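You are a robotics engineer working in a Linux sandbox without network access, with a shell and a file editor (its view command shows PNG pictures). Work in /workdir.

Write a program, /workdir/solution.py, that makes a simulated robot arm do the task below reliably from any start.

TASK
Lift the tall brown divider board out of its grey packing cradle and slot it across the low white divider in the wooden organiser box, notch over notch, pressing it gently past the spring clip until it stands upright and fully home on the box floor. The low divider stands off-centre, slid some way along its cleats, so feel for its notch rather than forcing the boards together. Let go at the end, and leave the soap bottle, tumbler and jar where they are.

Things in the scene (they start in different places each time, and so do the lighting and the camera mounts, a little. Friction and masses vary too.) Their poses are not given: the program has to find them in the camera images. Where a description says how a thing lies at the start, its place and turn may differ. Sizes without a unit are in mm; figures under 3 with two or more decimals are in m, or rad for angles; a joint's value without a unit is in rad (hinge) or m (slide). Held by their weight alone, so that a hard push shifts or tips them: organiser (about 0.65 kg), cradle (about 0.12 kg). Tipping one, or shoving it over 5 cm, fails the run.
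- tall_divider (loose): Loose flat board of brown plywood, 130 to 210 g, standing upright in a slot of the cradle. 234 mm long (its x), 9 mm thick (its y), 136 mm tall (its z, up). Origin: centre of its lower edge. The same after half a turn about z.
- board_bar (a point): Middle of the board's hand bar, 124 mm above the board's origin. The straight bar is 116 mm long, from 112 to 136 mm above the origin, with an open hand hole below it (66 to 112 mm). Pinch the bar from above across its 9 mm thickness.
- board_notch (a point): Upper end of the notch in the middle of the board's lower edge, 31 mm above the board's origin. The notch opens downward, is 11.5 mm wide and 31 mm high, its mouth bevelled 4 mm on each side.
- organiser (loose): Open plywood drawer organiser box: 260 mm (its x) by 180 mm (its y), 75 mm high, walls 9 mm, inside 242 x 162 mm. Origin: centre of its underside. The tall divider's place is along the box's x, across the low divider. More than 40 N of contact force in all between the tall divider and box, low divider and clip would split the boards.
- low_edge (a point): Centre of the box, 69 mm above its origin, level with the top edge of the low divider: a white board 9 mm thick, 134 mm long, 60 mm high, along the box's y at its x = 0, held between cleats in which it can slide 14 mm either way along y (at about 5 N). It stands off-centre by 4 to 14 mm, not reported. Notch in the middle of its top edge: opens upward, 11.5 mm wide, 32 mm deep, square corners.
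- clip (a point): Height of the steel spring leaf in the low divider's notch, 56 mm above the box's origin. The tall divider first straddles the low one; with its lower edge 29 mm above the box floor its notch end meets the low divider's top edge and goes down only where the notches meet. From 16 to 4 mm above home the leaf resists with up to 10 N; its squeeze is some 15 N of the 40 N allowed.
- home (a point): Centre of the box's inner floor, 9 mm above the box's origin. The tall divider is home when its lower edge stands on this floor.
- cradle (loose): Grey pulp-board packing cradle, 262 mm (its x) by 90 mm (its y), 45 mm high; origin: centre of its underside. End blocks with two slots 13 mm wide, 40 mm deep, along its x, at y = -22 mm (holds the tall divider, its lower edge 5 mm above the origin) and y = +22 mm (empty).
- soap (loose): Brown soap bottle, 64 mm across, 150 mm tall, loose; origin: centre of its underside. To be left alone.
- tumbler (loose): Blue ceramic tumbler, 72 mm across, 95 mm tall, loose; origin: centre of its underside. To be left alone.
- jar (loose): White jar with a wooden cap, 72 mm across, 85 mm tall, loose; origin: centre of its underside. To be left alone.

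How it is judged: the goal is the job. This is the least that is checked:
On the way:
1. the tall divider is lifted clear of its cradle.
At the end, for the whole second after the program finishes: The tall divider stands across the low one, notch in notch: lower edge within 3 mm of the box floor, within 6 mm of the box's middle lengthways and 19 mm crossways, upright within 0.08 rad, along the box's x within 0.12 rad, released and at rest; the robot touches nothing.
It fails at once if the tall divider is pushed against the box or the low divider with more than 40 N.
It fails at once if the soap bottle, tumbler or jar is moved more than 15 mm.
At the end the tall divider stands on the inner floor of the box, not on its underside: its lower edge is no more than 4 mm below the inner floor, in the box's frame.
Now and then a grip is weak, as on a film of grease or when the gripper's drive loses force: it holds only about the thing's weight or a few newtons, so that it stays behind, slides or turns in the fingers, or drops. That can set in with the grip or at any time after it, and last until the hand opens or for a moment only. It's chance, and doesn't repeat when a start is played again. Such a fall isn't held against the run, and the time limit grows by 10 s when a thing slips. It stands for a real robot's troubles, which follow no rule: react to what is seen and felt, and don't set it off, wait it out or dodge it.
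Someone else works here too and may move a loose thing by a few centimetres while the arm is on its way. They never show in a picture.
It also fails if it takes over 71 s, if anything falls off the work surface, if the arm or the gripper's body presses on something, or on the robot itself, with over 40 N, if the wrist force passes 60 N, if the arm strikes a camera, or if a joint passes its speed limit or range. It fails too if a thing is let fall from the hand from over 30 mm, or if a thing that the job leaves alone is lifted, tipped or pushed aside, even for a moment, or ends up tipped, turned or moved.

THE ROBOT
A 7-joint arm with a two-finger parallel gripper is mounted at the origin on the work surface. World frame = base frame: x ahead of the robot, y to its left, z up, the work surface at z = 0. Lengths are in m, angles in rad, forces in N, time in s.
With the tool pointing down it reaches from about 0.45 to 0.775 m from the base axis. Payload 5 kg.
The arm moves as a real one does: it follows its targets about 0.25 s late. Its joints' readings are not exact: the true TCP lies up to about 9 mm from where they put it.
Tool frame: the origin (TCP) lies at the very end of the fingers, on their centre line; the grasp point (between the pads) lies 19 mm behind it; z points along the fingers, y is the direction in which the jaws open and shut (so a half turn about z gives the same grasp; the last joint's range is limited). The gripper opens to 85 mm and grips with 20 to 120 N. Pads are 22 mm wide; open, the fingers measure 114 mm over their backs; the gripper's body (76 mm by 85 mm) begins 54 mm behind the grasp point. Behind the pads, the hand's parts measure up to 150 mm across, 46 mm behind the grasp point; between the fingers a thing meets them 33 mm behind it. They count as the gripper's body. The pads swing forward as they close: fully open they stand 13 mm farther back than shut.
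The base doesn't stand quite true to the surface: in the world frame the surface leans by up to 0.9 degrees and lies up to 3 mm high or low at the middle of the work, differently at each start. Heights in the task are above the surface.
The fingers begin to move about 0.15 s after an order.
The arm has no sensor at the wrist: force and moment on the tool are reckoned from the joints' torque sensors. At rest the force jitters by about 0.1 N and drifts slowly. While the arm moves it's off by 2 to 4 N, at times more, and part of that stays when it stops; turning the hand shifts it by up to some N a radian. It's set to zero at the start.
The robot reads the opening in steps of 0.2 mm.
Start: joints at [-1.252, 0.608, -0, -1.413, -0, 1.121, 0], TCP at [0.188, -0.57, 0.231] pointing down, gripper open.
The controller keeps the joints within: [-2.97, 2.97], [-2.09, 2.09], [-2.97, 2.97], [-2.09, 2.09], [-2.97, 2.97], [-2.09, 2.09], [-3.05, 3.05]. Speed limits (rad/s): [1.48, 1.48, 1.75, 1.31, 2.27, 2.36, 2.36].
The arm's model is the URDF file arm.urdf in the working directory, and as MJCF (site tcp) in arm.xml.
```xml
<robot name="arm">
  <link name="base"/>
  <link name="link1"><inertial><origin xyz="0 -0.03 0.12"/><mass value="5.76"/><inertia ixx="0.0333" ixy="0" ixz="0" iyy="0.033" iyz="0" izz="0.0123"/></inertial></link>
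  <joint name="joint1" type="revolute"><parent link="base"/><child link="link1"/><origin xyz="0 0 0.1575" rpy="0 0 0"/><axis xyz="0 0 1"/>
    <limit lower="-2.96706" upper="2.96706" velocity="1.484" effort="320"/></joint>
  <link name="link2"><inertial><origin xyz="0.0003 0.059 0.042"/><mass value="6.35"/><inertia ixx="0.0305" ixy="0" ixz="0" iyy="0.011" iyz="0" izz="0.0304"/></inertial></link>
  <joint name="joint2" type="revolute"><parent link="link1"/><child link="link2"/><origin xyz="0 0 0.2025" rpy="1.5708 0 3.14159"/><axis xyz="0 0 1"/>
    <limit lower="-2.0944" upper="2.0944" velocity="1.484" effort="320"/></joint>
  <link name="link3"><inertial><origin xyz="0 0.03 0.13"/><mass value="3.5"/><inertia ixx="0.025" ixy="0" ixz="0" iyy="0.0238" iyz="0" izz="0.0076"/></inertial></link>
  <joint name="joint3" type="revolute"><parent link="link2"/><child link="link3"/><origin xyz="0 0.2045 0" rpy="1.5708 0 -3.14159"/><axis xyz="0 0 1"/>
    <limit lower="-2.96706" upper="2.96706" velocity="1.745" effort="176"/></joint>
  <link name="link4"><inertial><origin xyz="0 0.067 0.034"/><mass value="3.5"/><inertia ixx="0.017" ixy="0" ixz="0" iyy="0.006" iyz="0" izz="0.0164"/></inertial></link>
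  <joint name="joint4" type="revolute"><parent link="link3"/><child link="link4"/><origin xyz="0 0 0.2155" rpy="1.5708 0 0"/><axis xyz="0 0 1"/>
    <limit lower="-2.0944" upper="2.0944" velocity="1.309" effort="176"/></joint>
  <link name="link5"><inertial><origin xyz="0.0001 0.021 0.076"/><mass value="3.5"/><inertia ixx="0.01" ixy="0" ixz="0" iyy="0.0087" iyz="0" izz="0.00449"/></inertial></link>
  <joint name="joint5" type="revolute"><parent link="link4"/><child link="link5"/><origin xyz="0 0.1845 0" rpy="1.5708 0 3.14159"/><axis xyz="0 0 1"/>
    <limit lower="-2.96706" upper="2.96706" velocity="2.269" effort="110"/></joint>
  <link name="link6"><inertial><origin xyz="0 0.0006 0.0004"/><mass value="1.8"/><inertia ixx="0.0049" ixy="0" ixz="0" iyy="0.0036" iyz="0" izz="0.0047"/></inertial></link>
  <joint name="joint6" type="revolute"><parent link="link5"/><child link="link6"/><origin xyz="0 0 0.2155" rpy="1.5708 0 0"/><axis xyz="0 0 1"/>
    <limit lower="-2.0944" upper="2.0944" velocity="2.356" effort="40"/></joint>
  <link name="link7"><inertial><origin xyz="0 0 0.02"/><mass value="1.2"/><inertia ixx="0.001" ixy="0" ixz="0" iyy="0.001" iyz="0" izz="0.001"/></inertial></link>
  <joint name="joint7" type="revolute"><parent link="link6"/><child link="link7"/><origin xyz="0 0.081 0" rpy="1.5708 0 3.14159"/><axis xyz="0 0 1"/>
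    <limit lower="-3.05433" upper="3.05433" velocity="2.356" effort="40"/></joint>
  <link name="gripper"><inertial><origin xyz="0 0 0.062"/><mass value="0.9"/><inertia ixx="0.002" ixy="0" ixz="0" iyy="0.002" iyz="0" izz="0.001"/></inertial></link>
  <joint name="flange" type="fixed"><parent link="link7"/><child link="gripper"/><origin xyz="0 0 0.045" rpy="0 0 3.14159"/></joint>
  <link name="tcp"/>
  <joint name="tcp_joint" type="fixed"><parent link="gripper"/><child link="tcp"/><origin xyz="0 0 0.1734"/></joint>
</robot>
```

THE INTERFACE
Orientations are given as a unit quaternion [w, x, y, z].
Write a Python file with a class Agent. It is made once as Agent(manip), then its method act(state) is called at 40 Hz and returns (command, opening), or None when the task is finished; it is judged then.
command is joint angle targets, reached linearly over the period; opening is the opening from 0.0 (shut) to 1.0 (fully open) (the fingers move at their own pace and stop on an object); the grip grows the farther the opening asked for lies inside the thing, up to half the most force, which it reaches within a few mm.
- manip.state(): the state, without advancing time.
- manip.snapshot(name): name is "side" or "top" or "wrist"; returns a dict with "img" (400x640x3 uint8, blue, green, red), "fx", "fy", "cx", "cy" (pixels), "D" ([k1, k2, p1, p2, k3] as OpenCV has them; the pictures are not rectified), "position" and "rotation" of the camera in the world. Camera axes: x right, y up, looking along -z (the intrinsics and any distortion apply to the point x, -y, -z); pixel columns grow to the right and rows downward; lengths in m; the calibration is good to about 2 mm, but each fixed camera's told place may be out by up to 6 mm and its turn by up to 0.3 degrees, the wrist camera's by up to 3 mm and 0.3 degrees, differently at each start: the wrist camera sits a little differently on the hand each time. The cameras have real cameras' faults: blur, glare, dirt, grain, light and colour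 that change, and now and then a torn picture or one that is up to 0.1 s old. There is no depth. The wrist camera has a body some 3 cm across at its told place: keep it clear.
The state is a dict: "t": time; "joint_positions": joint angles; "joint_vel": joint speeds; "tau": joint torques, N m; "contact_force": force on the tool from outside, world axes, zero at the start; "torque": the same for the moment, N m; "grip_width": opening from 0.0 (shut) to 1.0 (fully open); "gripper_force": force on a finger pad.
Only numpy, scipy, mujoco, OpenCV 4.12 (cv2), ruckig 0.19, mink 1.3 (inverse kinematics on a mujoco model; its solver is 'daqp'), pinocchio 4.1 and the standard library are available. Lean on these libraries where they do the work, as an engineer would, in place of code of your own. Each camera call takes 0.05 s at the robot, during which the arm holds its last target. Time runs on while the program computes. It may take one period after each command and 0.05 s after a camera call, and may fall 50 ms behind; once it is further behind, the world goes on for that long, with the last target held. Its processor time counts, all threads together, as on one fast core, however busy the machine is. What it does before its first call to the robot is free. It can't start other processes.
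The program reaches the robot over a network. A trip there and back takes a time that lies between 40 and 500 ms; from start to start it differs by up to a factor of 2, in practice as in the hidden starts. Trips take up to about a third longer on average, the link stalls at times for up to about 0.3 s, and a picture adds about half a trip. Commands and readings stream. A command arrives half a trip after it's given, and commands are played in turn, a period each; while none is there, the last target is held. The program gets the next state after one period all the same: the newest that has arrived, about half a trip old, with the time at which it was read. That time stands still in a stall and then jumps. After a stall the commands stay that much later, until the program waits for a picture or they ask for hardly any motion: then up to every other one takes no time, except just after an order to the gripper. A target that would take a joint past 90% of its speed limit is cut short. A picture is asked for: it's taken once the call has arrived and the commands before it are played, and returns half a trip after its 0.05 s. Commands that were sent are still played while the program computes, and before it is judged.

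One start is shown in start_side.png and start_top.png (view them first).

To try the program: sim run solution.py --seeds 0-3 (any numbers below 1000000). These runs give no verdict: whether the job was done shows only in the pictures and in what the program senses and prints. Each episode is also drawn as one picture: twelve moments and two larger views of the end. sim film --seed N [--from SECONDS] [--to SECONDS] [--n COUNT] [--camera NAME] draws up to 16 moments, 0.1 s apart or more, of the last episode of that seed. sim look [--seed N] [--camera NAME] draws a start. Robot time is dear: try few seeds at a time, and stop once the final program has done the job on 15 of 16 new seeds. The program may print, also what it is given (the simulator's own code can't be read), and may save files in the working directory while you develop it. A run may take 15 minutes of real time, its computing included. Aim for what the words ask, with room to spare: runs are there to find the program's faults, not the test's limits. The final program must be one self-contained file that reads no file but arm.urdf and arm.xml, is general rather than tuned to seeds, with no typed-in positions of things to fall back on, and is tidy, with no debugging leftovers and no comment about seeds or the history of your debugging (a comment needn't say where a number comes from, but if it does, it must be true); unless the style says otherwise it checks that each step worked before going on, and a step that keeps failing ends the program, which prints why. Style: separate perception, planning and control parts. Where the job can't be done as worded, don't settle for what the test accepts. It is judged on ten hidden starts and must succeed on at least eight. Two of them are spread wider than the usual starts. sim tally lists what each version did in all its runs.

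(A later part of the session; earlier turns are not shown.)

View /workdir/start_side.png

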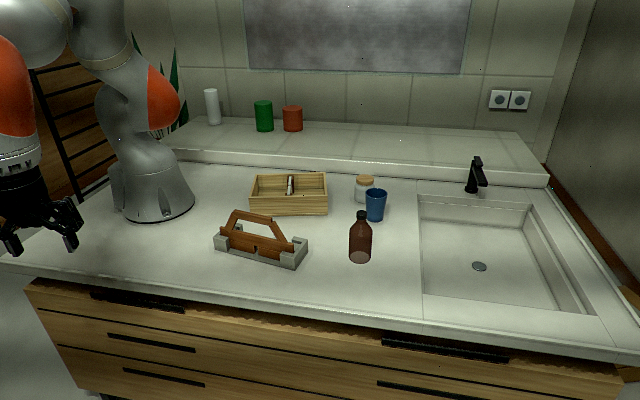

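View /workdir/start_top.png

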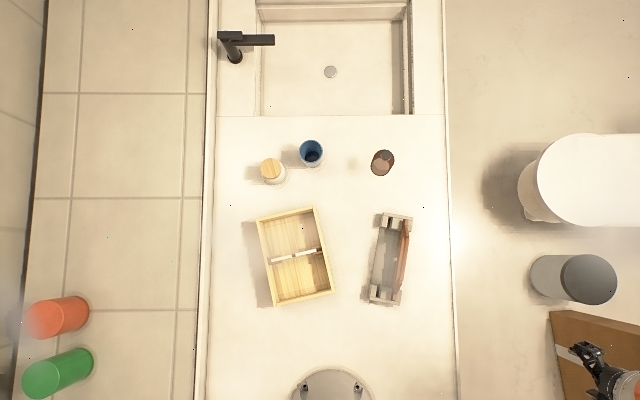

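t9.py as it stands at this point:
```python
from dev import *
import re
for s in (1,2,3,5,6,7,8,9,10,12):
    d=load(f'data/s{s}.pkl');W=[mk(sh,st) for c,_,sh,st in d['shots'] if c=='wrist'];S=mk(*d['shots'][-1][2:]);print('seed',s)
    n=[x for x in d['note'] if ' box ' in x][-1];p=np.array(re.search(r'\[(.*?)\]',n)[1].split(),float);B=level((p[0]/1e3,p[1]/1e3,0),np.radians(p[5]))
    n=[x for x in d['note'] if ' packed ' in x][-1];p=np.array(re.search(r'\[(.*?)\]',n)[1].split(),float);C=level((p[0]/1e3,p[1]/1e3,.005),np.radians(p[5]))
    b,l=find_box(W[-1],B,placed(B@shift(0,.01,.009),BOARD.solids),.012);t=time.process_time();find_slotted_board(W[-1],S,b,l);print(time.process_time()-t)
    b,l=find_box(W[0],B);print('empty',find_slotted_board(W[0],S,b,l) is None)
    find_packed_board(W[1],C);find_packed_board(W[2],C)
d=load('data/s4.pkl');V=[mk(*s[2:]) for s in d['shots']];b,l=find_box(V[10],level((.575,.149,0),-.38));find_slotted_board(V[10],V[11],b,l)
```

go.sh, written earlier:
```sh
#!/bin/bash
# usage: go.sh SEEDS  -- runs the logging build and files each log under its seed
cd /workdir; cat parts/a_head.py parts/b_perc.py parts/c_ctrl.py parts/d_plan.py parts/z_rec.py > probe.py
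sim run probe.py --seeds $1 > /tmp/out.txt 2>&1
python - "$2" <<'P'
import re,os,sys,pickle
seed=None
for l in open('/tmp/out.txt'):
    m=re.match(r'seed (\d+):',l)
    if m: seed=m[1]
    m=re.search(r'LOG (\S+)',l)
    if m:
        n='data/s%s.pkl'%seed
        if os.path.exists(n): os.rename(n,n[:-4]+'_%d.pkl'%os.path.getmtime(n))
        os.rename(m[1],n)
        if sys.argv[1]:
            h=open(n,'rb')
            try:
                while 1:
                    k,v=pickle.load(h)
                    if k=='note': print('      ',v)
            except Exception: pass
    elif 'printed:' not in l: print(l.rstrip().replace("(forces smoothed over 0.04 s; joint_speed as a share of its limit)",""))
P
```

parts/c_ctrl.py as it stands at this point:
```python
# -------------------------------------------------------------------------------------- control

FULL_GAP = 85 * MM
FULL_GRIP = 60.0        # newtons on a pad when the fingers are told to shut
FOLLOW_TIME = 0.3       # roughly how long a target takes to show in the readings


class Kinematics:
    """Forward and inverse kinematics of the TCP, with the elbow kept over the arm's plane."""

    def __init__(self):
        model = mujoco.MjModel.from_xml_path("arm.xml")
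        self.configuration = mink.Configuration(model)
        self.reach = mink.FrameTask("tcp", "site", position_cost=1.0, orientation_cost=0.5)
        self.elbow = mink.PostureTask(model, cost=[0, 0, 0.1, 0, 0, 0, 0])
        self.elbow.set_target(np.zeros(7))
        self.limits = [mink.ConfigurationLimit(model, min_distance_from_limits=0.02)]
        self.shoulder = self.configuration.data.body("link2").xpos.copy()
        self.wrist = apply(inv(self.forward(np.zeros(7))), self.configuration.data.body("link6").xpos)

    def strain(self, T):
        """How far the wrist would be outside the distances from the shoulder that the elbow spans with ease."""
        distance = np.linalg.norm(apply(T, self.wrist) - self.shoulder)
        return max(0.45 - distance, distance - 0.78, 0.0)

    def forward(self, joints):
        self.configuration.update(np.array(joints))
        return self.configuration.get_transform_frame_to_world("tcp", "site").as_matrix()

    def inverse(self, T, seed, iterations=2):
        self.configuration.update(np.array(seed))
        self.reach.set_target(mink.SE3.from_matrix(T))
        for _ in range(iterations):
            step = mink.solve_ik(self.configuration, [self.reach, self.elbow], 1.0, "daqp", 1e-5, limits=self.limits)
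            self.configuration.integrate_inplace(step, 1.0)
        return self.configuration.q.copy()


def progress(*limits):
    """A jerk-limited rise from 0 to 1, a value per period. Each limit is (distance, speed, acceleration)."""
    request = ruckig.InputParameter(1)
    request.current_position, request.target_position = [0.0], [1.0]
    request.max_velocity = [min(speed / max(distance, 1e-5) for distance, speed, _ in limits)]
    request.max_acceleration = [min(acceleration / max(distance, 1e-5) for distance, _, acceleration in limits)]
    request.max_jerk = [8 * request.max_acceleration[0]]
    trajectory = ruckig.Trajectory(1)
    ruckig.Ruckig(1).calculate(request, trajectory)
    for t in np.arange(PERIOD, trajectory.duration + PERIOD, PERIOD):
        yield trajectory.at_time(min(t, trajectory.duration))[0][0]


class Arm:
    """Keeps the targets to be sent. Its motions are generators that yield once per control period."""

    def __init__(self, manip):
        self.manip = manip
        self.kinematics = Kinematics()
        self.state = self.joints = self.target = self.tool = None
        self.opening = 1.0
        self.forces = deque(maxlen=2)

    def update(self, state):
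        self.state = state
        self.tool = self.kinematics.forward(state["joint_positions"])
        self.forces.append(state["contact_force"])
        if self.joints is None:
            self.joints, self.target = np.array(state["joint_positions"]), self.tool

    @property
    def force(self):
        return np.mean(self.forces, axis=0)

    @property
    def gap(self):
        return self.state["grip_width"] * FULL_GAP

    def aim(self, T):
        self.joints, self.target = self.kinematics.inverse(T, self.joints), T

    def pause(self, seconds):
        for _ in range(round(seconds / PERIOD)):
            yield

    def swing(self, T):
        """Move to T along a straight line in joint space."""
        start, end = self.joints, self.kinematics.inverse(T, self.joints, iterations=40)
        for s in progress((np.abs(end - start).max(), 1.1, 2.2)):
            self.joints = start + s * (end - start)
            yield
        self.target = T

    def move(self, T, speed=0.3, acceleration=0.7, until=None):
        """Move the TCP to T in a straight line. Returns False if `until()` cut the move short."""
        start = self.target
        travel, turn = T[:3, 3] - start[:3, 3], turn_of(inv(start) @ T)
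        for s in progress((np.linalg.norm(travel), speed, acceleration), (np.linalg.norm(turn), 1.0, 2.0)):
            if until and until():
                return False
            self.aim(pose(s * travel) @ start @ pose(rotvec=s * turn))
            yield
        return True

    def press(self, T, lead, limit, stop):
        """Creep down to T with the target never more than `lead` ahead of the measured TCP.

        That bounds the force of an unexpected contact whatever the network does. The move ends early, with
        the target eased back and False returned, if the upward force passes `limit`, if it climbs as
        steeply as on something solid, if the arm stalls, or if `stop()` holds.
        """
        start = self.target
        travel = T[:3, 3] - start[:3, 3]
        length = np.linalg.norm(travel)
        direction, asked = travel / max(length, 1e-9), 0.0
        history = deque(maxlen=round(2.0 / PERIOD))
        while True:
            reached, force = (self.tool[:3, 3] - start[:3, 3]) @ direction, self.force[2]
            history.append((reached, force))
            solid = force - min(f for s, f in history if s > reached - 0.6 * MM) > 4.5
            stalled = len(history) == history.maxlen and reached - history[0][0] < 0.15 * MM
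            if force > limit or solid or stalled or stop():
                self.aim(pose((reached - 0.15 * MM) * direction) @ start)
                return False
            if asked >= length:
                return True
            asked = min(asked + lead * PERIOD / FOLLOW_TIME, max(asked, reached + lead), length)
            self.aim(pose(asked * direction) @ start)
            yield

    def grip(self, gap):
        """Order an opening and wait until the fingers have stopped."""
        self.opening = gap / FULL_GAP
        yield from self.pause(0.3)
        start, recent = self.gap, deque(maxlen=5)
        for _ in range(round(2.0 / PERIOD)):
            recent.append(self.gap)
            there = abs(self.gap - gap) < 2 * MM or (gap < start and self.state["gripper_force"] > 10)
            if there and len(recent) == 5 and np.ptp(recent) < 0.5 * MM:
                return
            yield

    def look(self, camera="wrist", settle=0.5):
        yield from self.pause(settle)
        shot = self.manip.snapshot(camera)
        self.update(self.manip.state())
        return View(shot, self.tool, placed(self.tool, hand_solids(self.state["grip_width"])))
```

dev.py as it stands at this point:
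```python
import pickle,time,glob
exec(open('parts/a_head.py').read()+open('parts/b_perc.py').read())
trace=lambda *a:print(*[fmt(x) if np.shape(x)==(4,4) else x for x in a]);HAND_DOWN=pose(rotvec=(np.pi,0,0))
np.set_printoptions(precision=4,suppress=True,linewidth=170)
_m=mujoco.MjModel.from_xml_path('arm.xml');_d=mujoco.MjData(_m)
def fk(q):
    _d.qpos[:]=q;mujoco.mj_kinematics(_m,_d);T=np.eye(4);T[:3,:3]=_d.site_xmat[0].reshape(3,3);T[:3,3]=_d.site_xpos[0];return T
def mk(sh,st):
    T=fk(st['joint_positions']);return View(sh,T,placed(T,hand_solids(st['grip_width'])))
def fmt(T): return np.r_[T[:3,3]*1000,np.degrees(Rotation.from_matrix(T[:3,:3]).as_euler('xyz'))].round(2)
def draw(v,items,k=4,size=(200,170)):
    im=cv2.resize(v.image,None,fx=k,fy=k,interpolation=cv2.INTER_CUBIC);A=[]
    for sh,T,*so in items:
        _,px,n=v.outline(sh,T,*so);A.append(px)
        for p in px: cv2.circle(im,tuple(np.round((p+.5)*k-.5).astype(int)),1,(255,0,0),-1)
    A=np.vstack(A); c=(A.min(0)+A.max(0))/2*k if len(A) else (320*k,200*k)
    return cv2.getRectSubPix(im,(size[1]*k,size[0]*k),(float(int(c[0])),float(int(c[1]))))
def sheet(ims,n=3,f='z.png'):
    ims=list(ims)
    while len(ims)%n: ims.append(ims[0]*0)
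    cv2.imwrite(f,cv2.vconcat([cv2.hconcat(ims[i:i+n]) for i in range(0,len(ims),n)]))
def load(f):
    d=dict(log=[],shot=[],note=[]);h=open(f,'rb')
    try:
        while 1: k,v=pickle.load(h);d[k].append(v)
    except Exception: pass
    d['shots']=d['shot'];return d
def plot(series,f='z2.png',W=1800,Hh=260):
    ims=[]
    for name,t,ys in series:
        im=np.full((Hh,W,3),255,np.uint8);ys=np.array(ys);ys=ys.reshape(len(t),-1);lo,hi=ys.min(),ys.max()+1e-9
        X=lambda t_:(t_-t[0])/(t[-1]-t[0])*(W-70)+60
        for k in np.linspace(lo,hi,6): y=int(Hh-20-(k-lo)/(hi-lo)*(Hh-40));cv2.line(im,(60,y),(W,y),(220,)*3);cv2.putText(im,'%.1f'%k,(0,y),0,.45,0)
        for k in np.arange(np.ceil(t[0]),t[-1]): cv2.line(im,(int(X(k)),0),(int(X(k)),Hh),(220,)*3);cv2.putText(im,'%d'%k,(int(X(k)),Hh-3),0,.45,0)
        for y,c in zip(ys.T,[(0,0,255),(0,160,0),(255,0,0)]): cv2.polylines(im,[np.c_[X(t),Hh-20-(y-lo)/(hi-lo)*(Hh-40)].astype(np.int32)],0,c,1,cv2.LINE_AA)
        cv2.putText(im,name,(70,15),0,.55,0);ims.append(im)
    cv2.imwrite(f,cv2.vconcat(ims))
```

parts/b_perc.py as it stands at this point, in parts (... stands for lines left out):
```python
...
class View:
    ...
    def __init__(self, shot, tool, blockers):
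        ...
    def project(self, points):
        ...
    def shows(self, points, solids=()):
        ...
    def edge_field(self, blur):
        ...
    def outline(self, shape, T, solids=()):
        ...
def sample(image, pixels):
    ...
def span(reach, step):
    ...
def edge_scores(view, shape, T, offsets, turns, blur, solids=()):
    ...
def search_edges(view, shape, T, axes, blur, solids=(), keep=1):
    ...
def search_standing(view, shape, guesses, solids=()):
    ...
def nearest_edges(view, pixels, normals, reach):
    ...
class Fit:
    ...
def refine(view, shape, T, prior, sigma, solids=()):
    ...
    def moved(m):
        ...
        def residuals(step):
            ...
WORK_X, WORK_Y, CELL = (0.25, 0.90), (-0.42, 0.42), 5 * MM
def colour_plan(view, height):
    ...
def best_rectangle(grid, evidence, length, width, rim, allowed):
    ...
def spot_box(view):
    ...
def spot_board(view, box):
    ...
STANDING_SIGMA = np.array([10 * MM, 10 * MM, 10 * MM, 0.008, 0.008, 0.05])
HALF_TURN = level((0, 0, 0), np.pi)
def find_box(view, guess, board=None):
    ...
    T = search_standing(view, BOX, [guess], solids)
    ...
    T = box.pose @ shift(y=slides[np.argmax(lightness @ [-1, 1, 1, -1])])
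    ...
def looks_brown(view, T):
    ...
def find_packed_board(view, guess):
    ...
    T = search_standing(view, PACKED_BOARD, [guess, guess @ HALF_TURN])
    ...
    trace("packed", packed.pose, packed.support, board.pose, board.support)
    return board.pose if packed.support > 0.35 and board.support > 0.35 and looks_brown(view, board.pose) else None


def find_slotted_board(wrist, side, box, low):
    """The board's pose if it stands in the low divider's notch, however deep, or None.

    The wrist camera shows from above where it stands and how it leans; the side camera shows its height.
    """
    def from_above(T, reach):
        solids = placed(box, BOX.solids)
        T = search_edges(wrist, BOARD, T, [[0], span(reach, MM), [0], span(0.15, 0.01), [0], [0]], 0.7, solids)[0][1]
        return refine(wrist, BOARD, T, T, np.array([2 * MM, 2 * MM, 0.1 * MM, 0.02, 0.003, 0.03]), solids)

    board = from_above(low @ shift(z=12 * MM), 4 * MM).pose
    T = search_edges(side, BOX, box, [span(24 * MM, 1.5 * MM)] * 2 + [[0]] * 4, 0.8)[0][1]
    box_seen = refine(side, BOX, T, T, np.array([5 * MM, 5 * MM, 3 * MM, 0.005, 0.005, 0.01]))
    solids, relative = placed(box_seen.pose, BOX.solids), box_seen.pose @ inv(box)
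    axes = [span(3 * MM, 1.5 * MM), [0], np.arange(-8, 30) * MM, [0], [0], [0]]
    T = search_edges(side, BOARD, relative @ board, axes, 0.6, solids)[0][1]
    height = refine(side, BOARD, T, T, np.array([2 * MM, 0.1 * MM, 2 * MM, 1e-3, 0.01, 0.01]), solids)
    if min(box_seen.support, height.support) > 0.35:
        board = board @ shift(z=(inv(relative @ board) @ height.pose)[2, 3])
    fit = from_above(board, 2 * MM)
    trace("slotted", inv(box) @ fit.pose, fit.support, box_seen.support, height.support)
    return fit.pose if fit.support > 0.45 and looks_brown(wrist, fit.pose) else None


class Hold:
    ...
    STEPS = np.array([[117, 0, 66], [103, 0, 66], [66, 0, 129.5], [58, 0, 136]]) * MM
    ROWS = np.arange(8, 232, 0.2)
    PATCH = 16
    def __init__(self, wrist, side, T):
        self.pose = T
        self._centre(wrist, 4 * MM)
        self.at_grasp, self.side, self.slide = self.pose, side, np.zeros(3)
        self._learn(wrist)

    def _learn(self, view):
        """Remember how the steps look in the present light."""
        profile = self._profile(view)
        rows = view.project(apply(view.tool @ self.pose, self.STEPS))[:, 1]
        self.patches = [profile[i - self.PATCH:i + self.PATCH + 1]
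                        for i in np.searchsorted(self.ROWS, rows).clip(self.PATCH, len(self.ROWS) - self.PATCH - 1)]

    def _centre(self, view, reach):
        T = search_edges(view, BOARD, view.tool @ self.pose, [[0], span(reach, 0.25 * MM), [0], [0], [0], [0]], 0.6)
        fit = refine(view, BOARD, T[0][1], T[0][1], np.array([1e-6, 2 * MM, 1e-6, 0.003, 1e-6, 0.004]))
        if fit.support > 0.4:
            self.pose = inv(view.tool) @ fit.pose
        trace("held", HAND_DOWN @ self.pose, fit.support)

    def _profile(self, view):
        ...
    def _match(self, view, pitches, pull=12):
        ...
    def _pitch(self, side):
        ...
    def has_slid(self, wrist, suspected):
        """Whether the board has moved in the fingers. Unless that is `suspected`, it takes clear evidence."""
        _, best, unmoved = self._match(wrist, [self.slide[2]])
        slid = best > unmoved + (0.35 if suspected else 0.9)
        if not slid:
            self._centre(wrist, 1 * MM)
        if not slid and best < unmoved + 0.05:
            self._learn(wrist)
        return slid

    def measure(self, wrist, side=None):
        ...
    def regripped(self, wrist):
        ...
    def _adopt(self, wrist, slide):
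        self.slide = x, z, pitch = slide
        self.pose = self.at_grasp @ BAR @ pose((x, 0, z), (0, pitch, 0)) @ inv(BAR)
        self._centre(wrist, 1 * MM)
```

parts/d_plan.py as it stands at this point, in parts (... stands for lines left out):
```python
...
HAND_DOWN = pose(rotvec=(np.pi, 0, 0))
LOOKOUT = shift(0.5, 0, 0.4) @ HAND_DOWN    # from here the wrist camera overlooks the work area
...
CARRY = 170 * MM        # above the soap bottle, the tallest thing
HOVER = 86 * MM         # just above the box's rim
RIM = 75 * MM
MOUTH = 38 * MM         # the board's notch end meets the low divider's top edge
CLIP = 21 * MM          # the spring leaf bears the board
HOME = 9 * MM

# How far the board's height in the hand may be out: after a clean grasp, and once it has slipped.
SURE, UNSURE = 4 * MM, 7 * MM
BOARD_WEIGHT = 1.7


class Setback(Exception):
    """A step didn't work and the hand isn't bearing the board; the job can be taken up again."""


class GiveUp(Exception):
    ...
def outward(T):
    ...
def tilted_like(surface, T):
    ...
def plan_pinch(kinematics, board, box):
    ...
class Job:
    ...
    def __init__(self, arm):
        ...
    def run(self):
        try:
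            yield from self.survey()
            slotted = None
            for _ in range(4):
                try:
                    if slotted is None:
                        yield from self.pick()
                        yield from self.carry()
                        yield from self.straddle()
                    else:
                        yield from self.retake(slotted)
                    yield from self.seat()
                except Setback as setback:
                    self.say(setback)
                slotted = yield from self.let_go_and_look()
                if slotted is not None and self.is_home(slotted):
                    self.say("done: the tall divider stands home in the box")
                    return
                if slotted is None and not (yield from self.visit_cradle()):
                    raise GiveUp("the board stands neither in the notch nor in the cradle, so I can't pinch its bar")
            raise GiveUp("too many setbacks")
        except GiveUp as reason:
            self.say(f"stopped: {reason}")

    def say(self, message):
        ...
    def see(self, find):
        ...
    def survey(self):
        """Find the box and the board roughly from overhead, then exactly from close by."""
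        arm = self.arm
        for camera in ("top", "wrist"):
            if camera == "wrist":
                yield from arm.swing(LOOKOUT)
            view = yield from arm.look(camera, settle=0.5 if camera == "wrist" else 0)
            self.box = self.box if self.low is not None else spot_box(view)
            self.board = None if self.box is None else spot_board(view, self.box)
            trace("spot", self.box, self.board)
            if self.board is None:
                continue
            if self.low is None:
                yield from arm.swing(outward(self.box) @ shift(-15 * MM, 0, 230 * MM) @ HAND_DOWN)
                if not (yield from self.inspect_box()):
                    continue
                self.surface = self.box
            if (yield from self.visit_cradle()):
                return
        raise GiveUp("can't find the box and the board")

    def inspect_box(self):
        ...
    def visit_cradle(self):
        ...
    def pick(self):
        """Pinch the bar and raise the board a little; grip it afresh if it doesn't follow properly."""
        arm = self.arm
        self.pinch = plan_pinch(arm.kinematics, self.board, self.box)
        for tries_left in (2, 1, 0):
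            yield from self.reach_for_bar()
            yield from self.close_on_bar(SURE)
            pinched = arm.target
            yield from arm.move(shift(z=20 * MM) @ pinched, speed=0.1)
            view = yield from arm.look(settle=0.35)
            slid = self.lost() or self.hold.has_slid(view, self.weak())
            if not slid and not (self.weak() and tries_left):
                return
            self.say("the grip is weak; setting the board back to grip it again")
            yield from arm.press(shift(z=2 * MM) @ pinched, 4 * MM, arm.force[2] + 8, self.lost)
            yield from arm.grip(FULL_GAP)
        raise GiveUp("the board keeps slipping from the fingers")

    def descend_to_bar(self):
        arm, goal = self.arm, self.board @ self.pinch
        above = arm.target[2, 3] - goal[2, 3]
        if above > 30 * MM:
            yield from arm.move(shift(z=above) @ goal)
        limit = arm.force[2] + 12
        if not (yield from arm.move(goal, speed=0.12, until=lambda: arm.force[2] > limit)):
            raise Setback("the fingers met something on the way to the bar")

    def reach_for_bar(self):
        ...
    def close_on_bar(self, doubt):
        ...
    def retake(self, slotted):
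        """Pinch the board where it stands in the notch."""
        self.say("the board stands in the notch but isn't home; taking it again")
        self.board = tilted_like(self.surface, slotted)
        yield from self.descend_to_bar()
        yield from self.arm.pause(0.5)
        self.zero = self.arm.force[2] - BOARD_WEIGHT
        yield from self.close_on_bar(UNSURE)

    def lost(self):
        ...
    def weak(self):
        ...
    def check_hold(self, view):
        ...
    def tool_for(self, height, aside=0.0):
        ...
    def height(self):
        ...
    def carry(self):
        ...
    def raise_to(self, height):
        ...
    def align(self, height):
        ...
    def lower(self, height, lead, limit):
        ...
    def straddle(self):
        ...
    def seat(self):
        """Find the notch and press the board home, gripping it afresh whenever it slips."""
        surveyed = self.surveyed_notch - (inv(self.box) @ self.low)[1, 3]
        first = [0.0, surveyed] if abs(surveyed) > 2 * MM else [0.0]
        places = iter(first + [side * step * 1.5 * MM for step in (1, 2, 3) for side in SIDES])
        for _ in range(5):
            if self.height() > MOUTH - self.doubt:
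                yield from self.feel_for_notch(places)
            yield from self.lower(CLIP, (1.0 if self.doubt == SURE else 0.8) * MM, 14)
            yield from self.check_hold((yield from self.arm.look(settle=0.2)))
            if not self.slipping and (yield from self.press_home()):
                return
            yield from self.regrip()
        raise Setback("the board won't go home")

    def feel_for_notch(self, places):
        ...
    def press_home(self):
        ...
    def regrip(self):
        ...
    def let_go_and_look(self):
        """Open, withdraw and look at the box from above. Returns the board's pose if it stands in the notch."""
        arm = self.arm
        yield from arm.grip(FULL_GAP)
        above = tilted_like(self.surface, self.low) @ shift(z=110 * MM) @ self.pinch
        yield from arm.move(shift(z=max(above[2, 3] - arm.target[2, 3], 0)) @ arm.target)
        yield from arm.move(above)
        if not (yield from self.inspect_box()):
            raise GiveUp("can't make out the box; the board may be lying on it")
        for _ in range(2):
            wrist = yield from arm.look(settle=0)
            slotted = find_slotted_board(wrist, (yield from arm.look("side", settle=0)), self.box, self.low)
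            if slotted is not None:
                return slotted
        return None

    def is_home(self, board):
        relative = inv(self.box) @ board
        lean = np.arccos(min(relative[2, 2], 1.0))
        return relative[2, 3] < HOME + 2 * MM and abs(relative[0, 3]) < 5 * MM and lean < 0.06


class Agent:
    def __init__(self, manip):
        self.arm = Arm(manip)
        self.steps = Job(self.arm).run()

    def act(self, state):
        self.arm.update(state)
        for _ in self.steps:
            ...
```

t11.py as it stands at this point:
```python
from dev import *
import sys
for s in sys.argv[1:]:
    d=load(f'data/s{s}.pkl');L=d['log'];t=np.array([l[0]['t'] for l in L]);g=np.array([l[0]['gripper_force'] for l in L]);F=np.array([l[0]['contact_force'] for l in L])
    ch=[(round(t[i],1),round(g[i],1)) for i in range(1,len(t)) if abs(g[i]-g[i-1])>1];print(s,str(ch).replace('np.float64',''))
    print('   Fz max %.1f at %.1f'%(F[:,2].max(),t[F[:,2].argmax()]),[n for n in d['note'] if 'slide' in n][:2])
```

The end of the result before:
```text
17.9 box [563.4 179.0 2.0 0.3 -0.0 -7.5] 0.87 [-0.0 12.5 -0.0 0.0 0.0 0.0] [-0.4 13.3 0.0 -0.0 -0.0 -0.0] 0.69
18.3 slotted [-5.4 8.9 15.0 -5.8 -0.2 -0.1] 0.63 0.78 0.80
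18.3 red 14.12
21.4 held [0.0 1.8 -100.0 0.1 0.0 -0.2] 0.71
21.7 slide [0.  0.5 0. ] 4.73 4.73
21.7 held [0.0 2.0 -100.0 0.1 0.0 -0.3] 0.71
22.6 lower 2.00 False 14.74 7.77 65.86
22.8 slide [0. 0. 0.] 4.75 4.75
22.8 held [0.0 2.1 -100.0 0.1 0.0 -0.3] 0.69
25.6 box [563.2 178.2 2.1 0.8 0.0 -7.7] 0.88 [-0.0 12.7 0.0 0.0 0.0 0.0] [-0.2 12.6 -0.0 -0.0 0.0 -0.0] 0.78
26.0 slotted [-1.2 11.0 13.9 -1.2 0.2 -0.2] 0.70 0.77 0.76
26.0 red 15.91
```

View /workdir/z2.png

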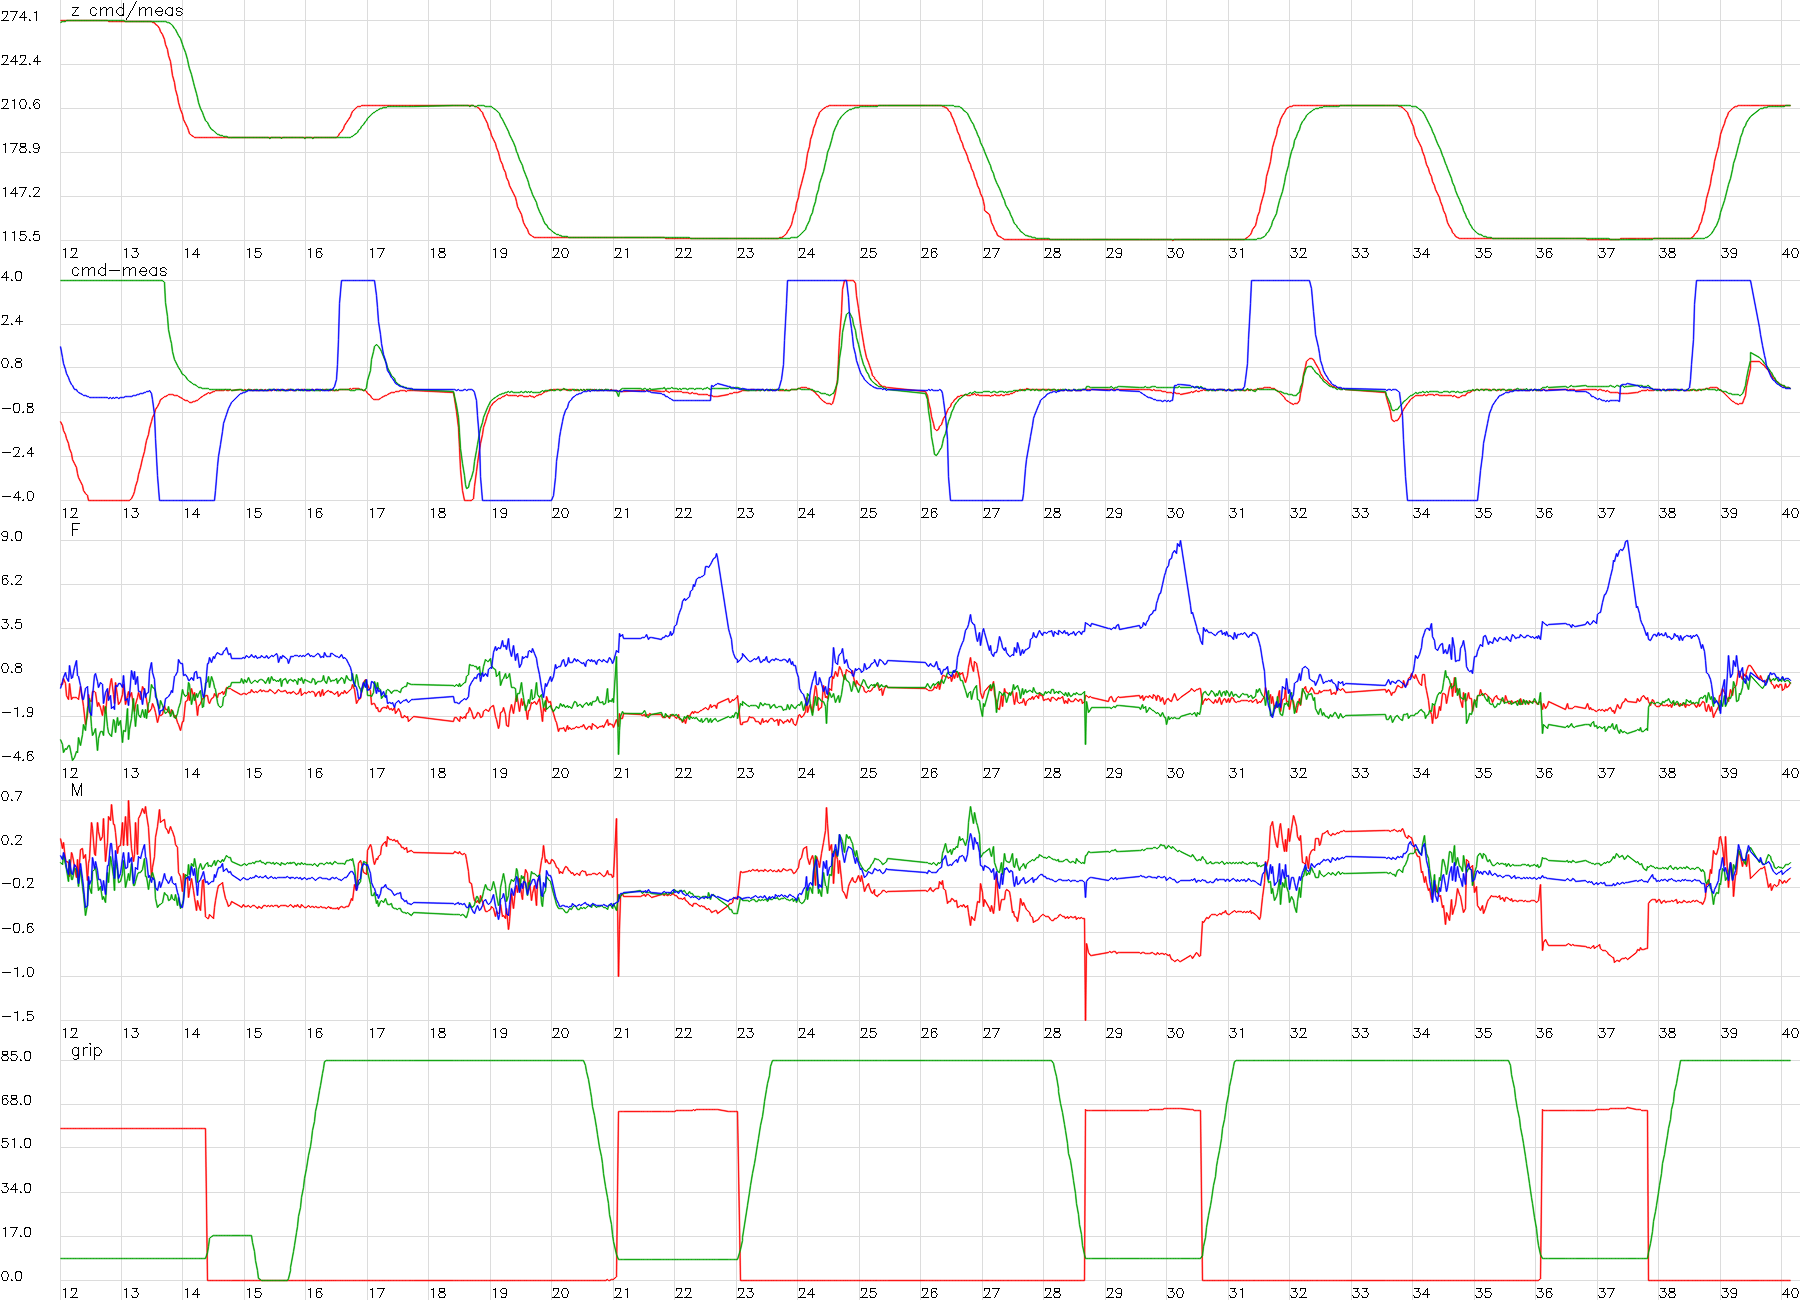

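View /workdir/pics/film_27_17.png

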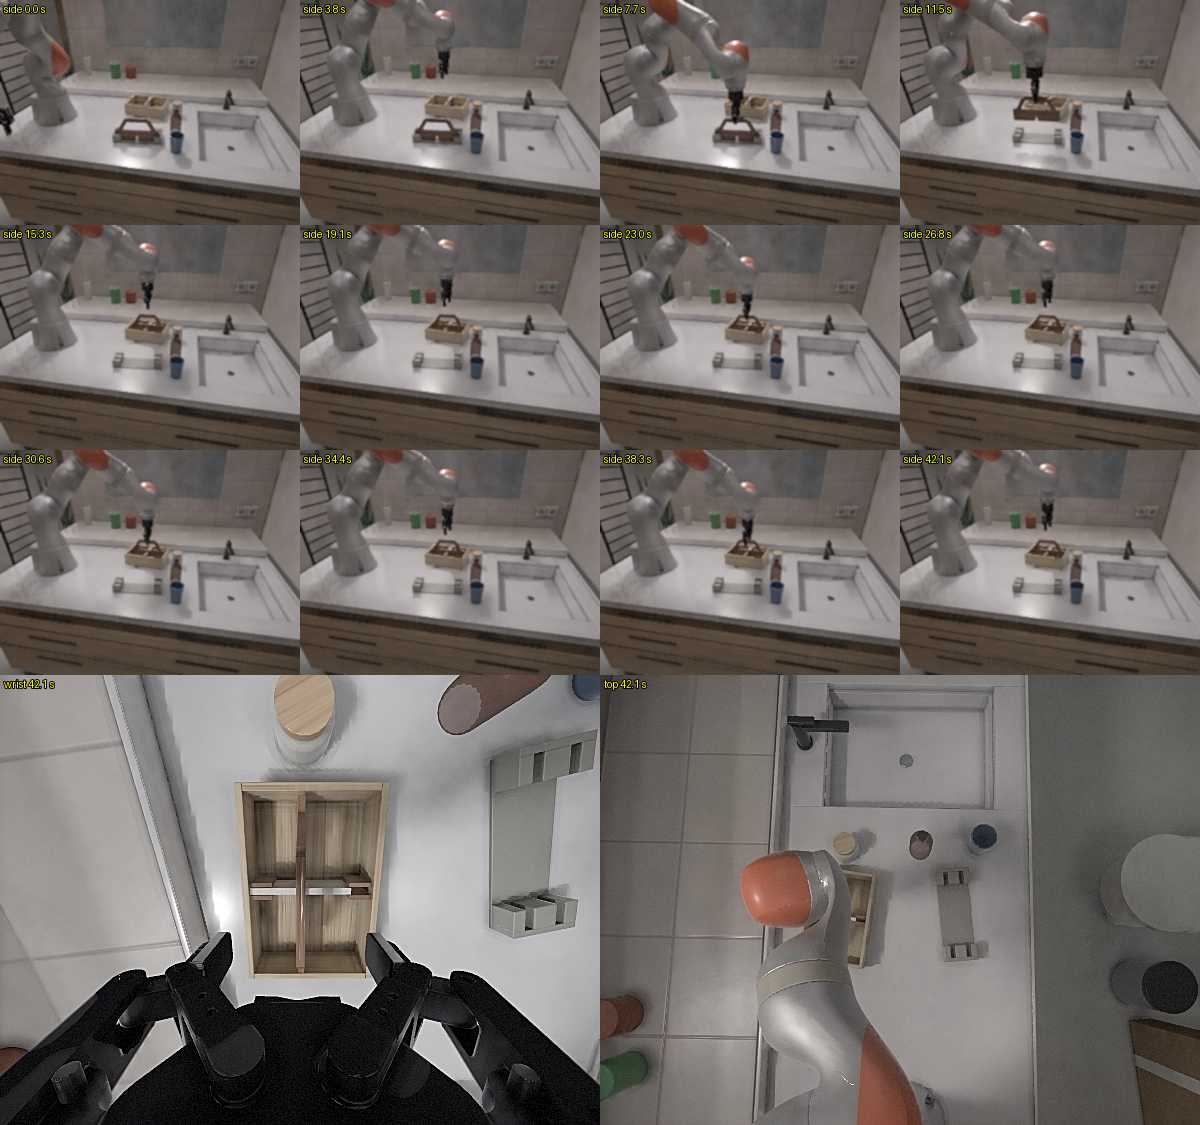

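```bash
cd /workdir; python - <<'E'
c=open('parts/c_ctrl.py').read()
c=c.replace('''            solid = force - min(f for s, f in history if s > reached - 0.6 * MM) > 4.5
''','''            # In the first millimetre the force may climb just to overcome sticking friction.
            solid = force - min((f for s, f in history if s > max(reached - 0.6 * MM, MM)), default=force) > 4.5
''')
c=c[:c.index('    def look(')]+'''    def look(self, camera="wrist", settle=0.5):
        """Take a picture once the arm has settled. The first wrist picture must be taken at rest."""
        yield from self.pause(settle)
        shot = self.manip.snapshot(camera)
        self.update(self.manip.state())
        tool = self.tool
        if camera == "wrist":       # the picture's own pose tells where the hand was; the readings may be older
            lens = pose(shot["position"], Rotation.from_quat(shot["rotation"], scalar_first=True).as_rotvec())
            if self.tool_in_lens is None:
                self.tool_in_lens = inv(lens) @ tool
            tool = lens @ self.tool_in_lens
        return View(shot, tool, placed(tool, hand_solids(self.state["grip_width"])))


'''
c=c.replace("self.target = self.tool = None","self.target = self.tool = self.tool_in_lens = None")
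c=c.replace('''    def grip(self, gap):
        """Order an opening and wait until the fingers have stopped."""
        self.opening = gap / FULL_GAP
''','''    def order_gap(self, gap):
        self.opening = gap / FULL_GAP

    def grip(self, gap):
        """Order an opening and wait until the fingers have stopped."""
        self.order_gap(gap)
''')
open('parts/c_ctrl.py','w').write(c)
b=open('parts/b_perc.py').read()
b=b.replace("self._centre(wrist, 1 * MM)","self._centre(wrist)").replace("self._centre(wrist, 4 * MM)","self._centre(wrist)")
i=b.index("    def _centre");j=b.index("        if fit.support > 0.4:\n            self.pose")
b=b[:i]+'''    def _centre(self, view):
        """Fit the board's place and lean across the pads."""
        across = [[0], span(4 * MM, 0.25 * MM), [0], [0], [0], [0]]
        T = search_edges(view, BOARD, view.tool @ self.pose, across, 0.6)[0][1]
        fit = refine(view, BOARD, T, T, np.array([1e-6, 2 * MM, 1e-6, 0.003, 1e-6, 0.004]))
'''+b[j:]
open('parts/b_perc.py','w').write(b)
d=open('parts/d_plan.py').read()
d=d.replace("BOARD_WEIGHT = 1.7\n","BOARD_WEIGHT = 1.7      # newtons, about\nOPEN_GAP = 60 * MM      # the opening around the bar, narrow enough to spare things beside it\n")
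d=d.replace('''        for camera in ("top", "wrist"):''','''        yield from arm.look(settle=0)       # at rest, to learn where the wrist camera sits on the hand
        for camera in ("top", "wrist"):''')
d=d.replace("""            yield from arm.grip(FULL_GAP)
        raise GiveUp("the board keeps""","""            yield from arm.grip(OPEN_GAP)
        raise GiveUp("the board keeps""")
d=d.replace("""        above = arm.target[2, 3] - goal[2, 3]
""","""        arm.order_gap(OPEN_GAP)
        above = arm.target[2, 3] - goal[2, 3]
""")
d=d.replace("""        yield from arm.grip(FULL_GAP)
        above =""","""        yield from arm.grip(OPEN_GAP)
        above =""").replace("""        yield from arm.move(above)
""","""        arm.order_gap(FULL_GAP)
        yield from arm.move(above)
""")
d=d.replace("""        self.board = tilted_like(self.surface, slotted)
        yield from self.descend_to_bar()
""","""        x, _, z = (inv(self.low) @ slotted)[:3, 3]
        self.board = tilted_like(self.surface, self.low) @ shift(x, 0, z)
        yield from self.descend_to_bar(aside=-self.hold.pose[1, 3])     # where the camera saw the pads' middle
""").replace("""    def descend_to_bar(self):
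        arm, goal = self.arm, self.board @ self.pinch""","""    def descend_to_bar(self, aside=0.0):
        arm, goal = self.arm, self.board @ self.pinch @ shift(y=aside)""")
d=d.replace("for step in (1, 2, 3) for side in SIDES","for step in (1, 2, 0.5, 3) for side in SIDES")
d=d.replace("""            slotted = None
            for _ in range(4):""","""            slotted, floor_touches = None, 0
            for _ in range(4):""").replace("""                    yield from self.seat()
""","""                    yield from self.seat()
                    floor_touches += 1
""").replace("""                if slotted is None and not (yield from self.visit_cradle()):""","""                if floor_touches == 2:
                    raise GiveUp("the floor is felt, but the board doesn't look home")
                if slotted is None and not (yield from self.visit_cradle()):""")
d=d.replace('''                    self.say("done: the tall divider stands home in the box")
''','''                    self.say("done: the tall divider stands home in the box")
''')
d=d[:d.index("    def is_home")]+'''    def is_home(self, board):
        relative = inv(self.box) @ board
        along, lift, lean = relative[0, 3], relative[2, 3] - HOME, np.arccos(min(relative[2, 2], 1.0))
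        self.say(f"the board is seen {lift / MM:.1f} mm above the floor, {along / MM:.1f} mm off the middle "
                 f"lengthways, leaning {lean:.3f} rad")
        return lift < 2 * MM and abs(along) < 5 * MM and lean < 0.06


'''+d[d.index("class Agent"):]
open('parts/d_plan.py','w').write(d)
E
cat > inj/slide.py <<'E'
# loosens the grip for an instant over the box, so that the board slides in the air
_c=Job.carry
def carry(self):
    yield from _c(self)
    yield from self.arm.pause(.6)
    self.arm.opening=9.6/85
    yield from self.arm.pause(.05)
    self.arm.opening=0
Job.carry=carry
E
F='grep -v -e red -e held -e packed -e spot -e drawn'; INJ=dropc ./go.sh 17 v | $F; INJ=slide ./go.sh 18 v | $F;  ./go.sh 19-22
```

```text
seed 17: ran (19.47 s, 1.24 s of it while the program computed)
  peaks : {'wrist_N': 2.8, 'joint_speed': 0.74}
       3.2 box [562.6 179.0 1.9 0.3 0.2 -7.5] 0.86 [-0.0 13.2 -0.0 -0.0 0.0 0.0] [-0.2 14.0 0.0 -0.0 -0.0 0.0] 0.87
       10.5 slide [ 0.  -0.5  0. ] 5.43 5.43
       17.6 box [562.5 179.2 2.0 0.5 0.2 -7.6] 0.87 [0.0 12.5 0.0 -0.0 0.0 -0.0] [-0.0 13.0 -0.0 -0.0 0.0 -0.0] 0.83
       18.0 slotted [-2.0 11.6 8.5 -0.6 0.1 0.0] 0.74 0.78 0.81
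    15.3 s: the board fell from the fingers
    18.0 s: the board is seen -0.5 mm above the floor, -2.0 mm off the middle lengthways, leaning 0.011 rad
    18.0 s: done: the tall divider stands home in the box
1 run
seed 18: ran (49.23 s, 1.91 s of it while the program computed)
  peaks : {'wrist_N': 7.25, 'joint_speed': 0.73}; upsets: ['organiser was moved 35 mm at 13.4 s']
       2.8 box [489.0 -130.2 -0.5 0.2 -0.1 -22.3] 0.84 [0.0 12.2 0.0 0.0 0.0 0.0] [-0.3 12.5 -0.0 -0.0 -0.0 0.0] 0.83
       10.1 slide [0. 0. 0.] 4.65 4.65
       14.7 slide [  0.25 -13.5    0.  ] 4.56 2.90
       14.8 side [5.4 2.5 8.4 0.1 -0.5 -0.1] 0.69
       14.8 side [9.6 2.2 -1.7 0.2 -1.1 -0.4] 0.65
       14.8 slide [  0.25 -15.5   -0.01] 4.52 3.01
       14.8 box [520.2 -113.8 -0.0 0.7 -0.0 -22.3] 0.91 [-0.0 12.5 0.0 -0.0 0.0 0.0] [-0.3 12.9 -0.0 -0.0 -0.0 -0.0] 0.78
       16.9 slide [  0.25 -15.    -0.01] 4.56 4.56
       16.9 box [519.8 -113.8 0.1 0.5 -0.0 -22.3] 0.88 [-0.0 12.2 -0.0 -0.0 0.0 0.0] [0.3 12.7 -0.0 -0.0 0.0 -0.0] 0.62
       17.3 lower 82.00 True 82.00 -0.02 59.60
       19.5 lower 66.00 True 66.00 2.67 59.60
       20.8 lower 46.00 True 46.00 2.05 59.60
       21.4 slide [  0.25 -15.5   -0.01] 4.36 4.36
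       21.4 box [519.7 -113.9 0.3 0.5 0.1 -22.3] 0.86 [0.0 12.3 0.0 0.0 0.0 -0.0] [0.3 12.7 -0.0 -0.0 -0.0 -0.0] 0.69
       28.9 lower 30.50 True 30.50 -0.43 59.59
       33.0 lower 21.00 True 21.00 1.44 59.79
       33.4 slide [  0.25 -16.5   -0.01] 4.34 4.34
       35.3 slide [-0.25  0.   -0.01] 3.88 3.88
       35.3 lower 21.00 True 21.00 2.46 59.28
       35.6 slide [ 0.   -1.5  -0.01] 4.26 4.25
       38.0 lower 16.00 True 16.00 4.73 59.65
       44.5 lower 2.00 False 10.61 6.10 59.84
       44.8 slide [ 0.    8.   -0.01] 3.69 3.31
       47.4 box [520.4 -112.5 -0.0 0.4 -0.2 -22.3] 0.87 [0.0 12.2 0.0 0.0 0.0 -0.0] [0.0 12.7 -0.0 -0.0 0.0 -0.0] 0.69
       47.8 slotted [-0.5 11.9 10.3 -0.0 0.1 0.1] 0.53 0.79 0.64
    14.7 s: the board has slid in the fingers
    33.4 s: gripping the board afresh
    47.8 s: the board is seen 1.3 mm above the floor, -0.5 mm off the middle lengthways, leaning 0.002 rad
    47.8 s: done: the tall divider stands home in the box
1 run
seed 19: ran (40.6 s, 1.58 s of it while the program computed)
  peaks : {'wrist_N': 10.39, 'joint_speed': 0.74}
    39.2 s: the board is seen 0.0 mm above the floor, 1.0 mm off the middle lengthways, leaning 0.013 rad
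    39.2 s: done: the tall divider stands home in the box
seed 20: ran (48.92 s, 1.73 s of it while the program computed)
  peaks : {'wrist_N': 8.94, 'joint_speed': 0.72}; upsets: ['organiser was moved 26 mm at 1.8 s']
    13.6 s: the board has slid in the fingers
    31.0 s: gripping the board afresh
    47.5 s: the board is seen 0.6 mm above the floor, 2.4 mm off the middle lengthways, leaning 0.015 rad
    47.5 s: done: the tall divider stands home in the box
seed 21: ran (40.91 s, 1.66 s of it while the program computed)
  peaks : {'wrist_N': 13.48, 'joint_speed': 0.74}
    39.5 s: the board is seen -0.1 mm above the floor, 0.6 mm off the middle lengthways, leaning 0.010 rad
    39.5 s: done: the tall divider stands home in the box
seed 22: ran (43.15 s, 1.58 s of it while the program computed)
  peaks : {'wrist_N': 12.28, 'joint_speed': 0.67}
    41.7 s: the board is seen -0.2 mm above the floor, -0.1 mm off the middle lengthways, leaning 0.000 rad
    41.7 s: done: the tall divider stands home in the box
seed 19 drawn, picture: /workdir/pics/film_33_19.png
seed 20 drawn, picture: /workdir/pics/film_33_20.png
seed 21 drawn, picture: /workdir/pics/film_33_21.png
seed 22 drawn, picture: /workdir/pics/film_33_22.png
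4 run
```

```bash
cd /workdir; python - <<'E'
b=open('parts/b_perc.py').read()
b=b.replace("axes = [span(3 * MM, 1.5 * MM), [0], np.arange(-8, 30) * MM, [0], [0], [0]]","axes = [span(4.5 * MM, 1.5 * MM), [0], np.arange(-8, 30) * MM, [0], span(0.06, 0.015), [0]]")
b=b.replace("""1e-3, 0.01, 0.01]), solids)""","""1e-3, 0.015, 1e-3]), solids)""")
b=b.replace("""        board = board @ shift(z=(inv(relative @ board) @ height.pose)[2, 3])
""","""        change = inv(relative @ board) @ height.pose
        pitch = turn_of(change)[1]
        board = board @ pose((-pitch * 100 * MM, 0, change[2, 3]), (0, pitch, 0))       # its top stays in place
""").replace("0.1 * MM, 0.02, 0.003, 0.03]","0.1 * MM, 0.02, 1e-4, 0.03]").replace("the side camera shows its height.","the side camera its height and pitch.")
open('parts/b_perc.py','w').write(b)
d=open('parts/d_plan.py').read()
d=d.replace("""        x, _, z = (inv(self.low) @ slotted)[:3, 3]
        self.board = tilted_like(self.surface, self.low) @ shift(x, 0, z)
""","""        relative = inv(self.box) @ slotted
        self.board = tilted_like(self.surface, self.low) @ pose(relative[:3, 3] * [1, 0, 1], turn_of(relative) * [0, 1, 0])
""").replace("""        yield from self.close_on_bar(UNSURE)
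""","""        yield from self.close_on_bar(UNSURE)
        yield from self.arm.move(self.tool_for(self.height() + 1 * MM), speed=0.01)
""").replace("Pinch the board where it stands in the notch.","Pinch the board as it stands in the notch, and set it straight.")
i=d.index("        along, lift, lean =");j=d.index("class Agent")
d=d[:i]+'''        along, lift, (lean, pitch, _) = relative[0, 3], relative[2, 3] - HOME, np.abs(turn_of(relative))
        self.say(f"the board is seen {lift / MM:.1f} mm above the floor, {along / MM:.1f} mm off the middle "
                 f"lengthways, leaning {lean:.3f} rad, pitched {pitch:.3f} rad")
        return lift < 2 * MM and lift + pitch * 117 * MM < 3 * MM and abs(along) < 5 * MM and lean < 0.06


'''+d[j:]
open('parts/d_plan.py','w').write(d)
E
cat > t9.py <<'E'
import dev,re,sys
from dev import *
out=[];dev.trace=lambda *a:out.append(a)
for s in sys.argv[1:]:
    d=load(f'data/s{s}.pkl');W=[mk(sh,st) for c,_,sh,st in d['shots'] if c=='wrist'][-1];S=mk(*d['shots'][-1][2:])
    n=[x for x in d['note'] if ' box ' in x][-1];p=np.array(re.search(r'\[(.*?)\]',n)[1].split(),float);B=level((p[0]/1e3,p[1]/1e3,0),np.radians(p[5]))
    b,l=find_box(W,B);find_slotted_board(W,S,b,l);a=[o for o in out if o[0]=='slotted'][-1];print(s,fmt(a[1]),np.round(a[2:],2))
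E
python t9.py 1 2 3 5 6 7 8 9 10 11 12 13 14 15 17 18 19 20 21 22; python t11.py 20; python -c "
from dev import *
print(*[n for n in load('data/s20.pkl')['note'] if 9<float(n.split()[0]) and ' held' not in n],sep='\n')"
```

```text
1 [-1.65 10.39  9.18 -0.34  0.64 -0.  ] [0.79 0.91 0.7 ]
2 [-1.36  8.66  9.59 -0.38  0.76 -0.13] [0.74 0.69 0.72]
3 [ 0.23  8.47  9.31 -0.03  0.2  -0.04] [0.81 0.84 0.76]
5 [ 1.68 12.26  9.93 -0.18 -0.14 -0.23] [0.73 0.76 0.71]
6 [-1.31 12.45  8.95 -0.03  0.02 -0.  ] [0.81 0.75 0.72]
7 [ 0.63  7.54  9.17 -0.05  0.02 -0.06] [0.82 0.82 0.75]
8 [ 1.1   4.45  8.41 -0.49  0.3   0.22] [0.85 0.76 0.84]
9 [ 0.5  11.16  9.01 -0.03  0.23  0.03] [0.85 0.86 0.68]
10 [-0.52 10.5   8.73 -0.15  0.17 -0.  ] [0.89 0.69 0.71]
11 [ 0.47  5.37  8.95 -0.48  0.15  0.11] [0.81 0.68 0.67]
12 [ 1.49  5.44  8.62 -0.38 -0.36 -0.18] [0.81 0.76 0.65]
13 [ 1.89  6.9   9.62 -0.15 -0.44 -0.23] [0.79 0.83 0.68]
14 [-0.66  9.03  8.31 -0.8   0.23  0.35] [0.83 0.79 0.71]
15 [-0.01 11.26  8.54 -0.61 -0.34  0.11] [0.77 0.7  0.64]
17 [-1.83 11.64  8.67 -0.52  0.1   0.  ] [0.74 0.77 0.78]
18 [-2.34 11.77 10.54 -0.04  0.77  0.06] [0.52 0.8  0.66]
19 [ 1.16  7.5   9.11 -0.87 -0.14  0.18] [0.79 0.74 0.54]
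20 [ 1.09  2.85  9.67 -0.74  0.55  0.26] [0.71 0.79 0.7 ]
21 [ 1.26  4.08  8.33 -0.78 -0.54  0.04] [0.84 0.82 0.75]
22 [-0.09  6.04  8.65 -0.07  0.03  0.08] [0.83 0.85 0.8 ]
20 [((8.4), (38.2)), ((8.4), (58.3)), ((31.2), (19.5)), ((31.2), (0.0)), ((32.3), (58.3)), ((44.7), (18.9)), ((44.8), (0.0))]
   Fz max 17.9 at 8.4 ['9.8 slide [0.  0.5 0. ] 4.75 4.75', '13.6 slide [-2.25 -1.    0.  ] 4.80 2.80']
9.8 slide [0.  0.5 0. ] 4.75 4.75
13.6 slide [-2.25 -1.    0.  ] 4.80 2.80
13.8 side [5.0 1.4 -4.8 -0.3 -0.9 0.1] 0.65
13.8 side [6.2 1.8 -3.2 -0.3 -0.7 0.3] 0.75
13.8 slide [-2.25  0.    0.  ] 4.80 2.82
13.8 box [500.5 -115.7 -1.0 0.2 0.1 0.6] 0.84 [0.0 4.5 -0.0 -0.0 0.0 -0.0] [-0.4 4.7 0.1 -0.0 -0.0 -0.0] 0.84
14.6 lower 82.00 True 82.00 -0.23 58.31
16.9 lower 66.00 True 66.00 0.50 58.31
18.2 lower 46.00 True 46.00 -0.08 58.32
18.9 slide [-2.25 -0.5   0.  ] 4.60 4.60
18.9 box [500.7 -116.1 -0.8 0.2 0.2 0.8] 0.81 [0.0 4.8 0.0 -0.0 0.0 0.0] [-0.6 4.7 0.1 -0.0 -0.0 -0.1] 0.73
26.5 lower 30.50 True 30.50 -0.44 58.42
30.6 lower 21.00 True 21.00 1.97 58.73
31.0 slide [-2.25 -1.    0.  ] 4.95 4.95
32.6 slide [ 0.25 -1.    0.  ] 4.73 4.73
33.0 slide [ 0.25 -1.5   0.  ] 4.78 4.78
35.0 lower 16.00 True 16.00 4.92 58.97
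44.2 lower 2.00 False 8.94 7.73 59.32
44.5 slide [0.25 0.   0.  ] 4.78 4.78
47.0 box [500.7 -114.9 -1.0 -0.1 0.2 0.7] 0.90 [-0.0 4.8 0.0 0.0 0.0 -0.0] [-0.5 4.9 0.0 -0.0 0.0 0.0] 0.80
47.5 slotted [2.4 2.8 9.6 -0.9 0.0 0.3] 0.72 0.79 0.71
47.5 red 14.22
```

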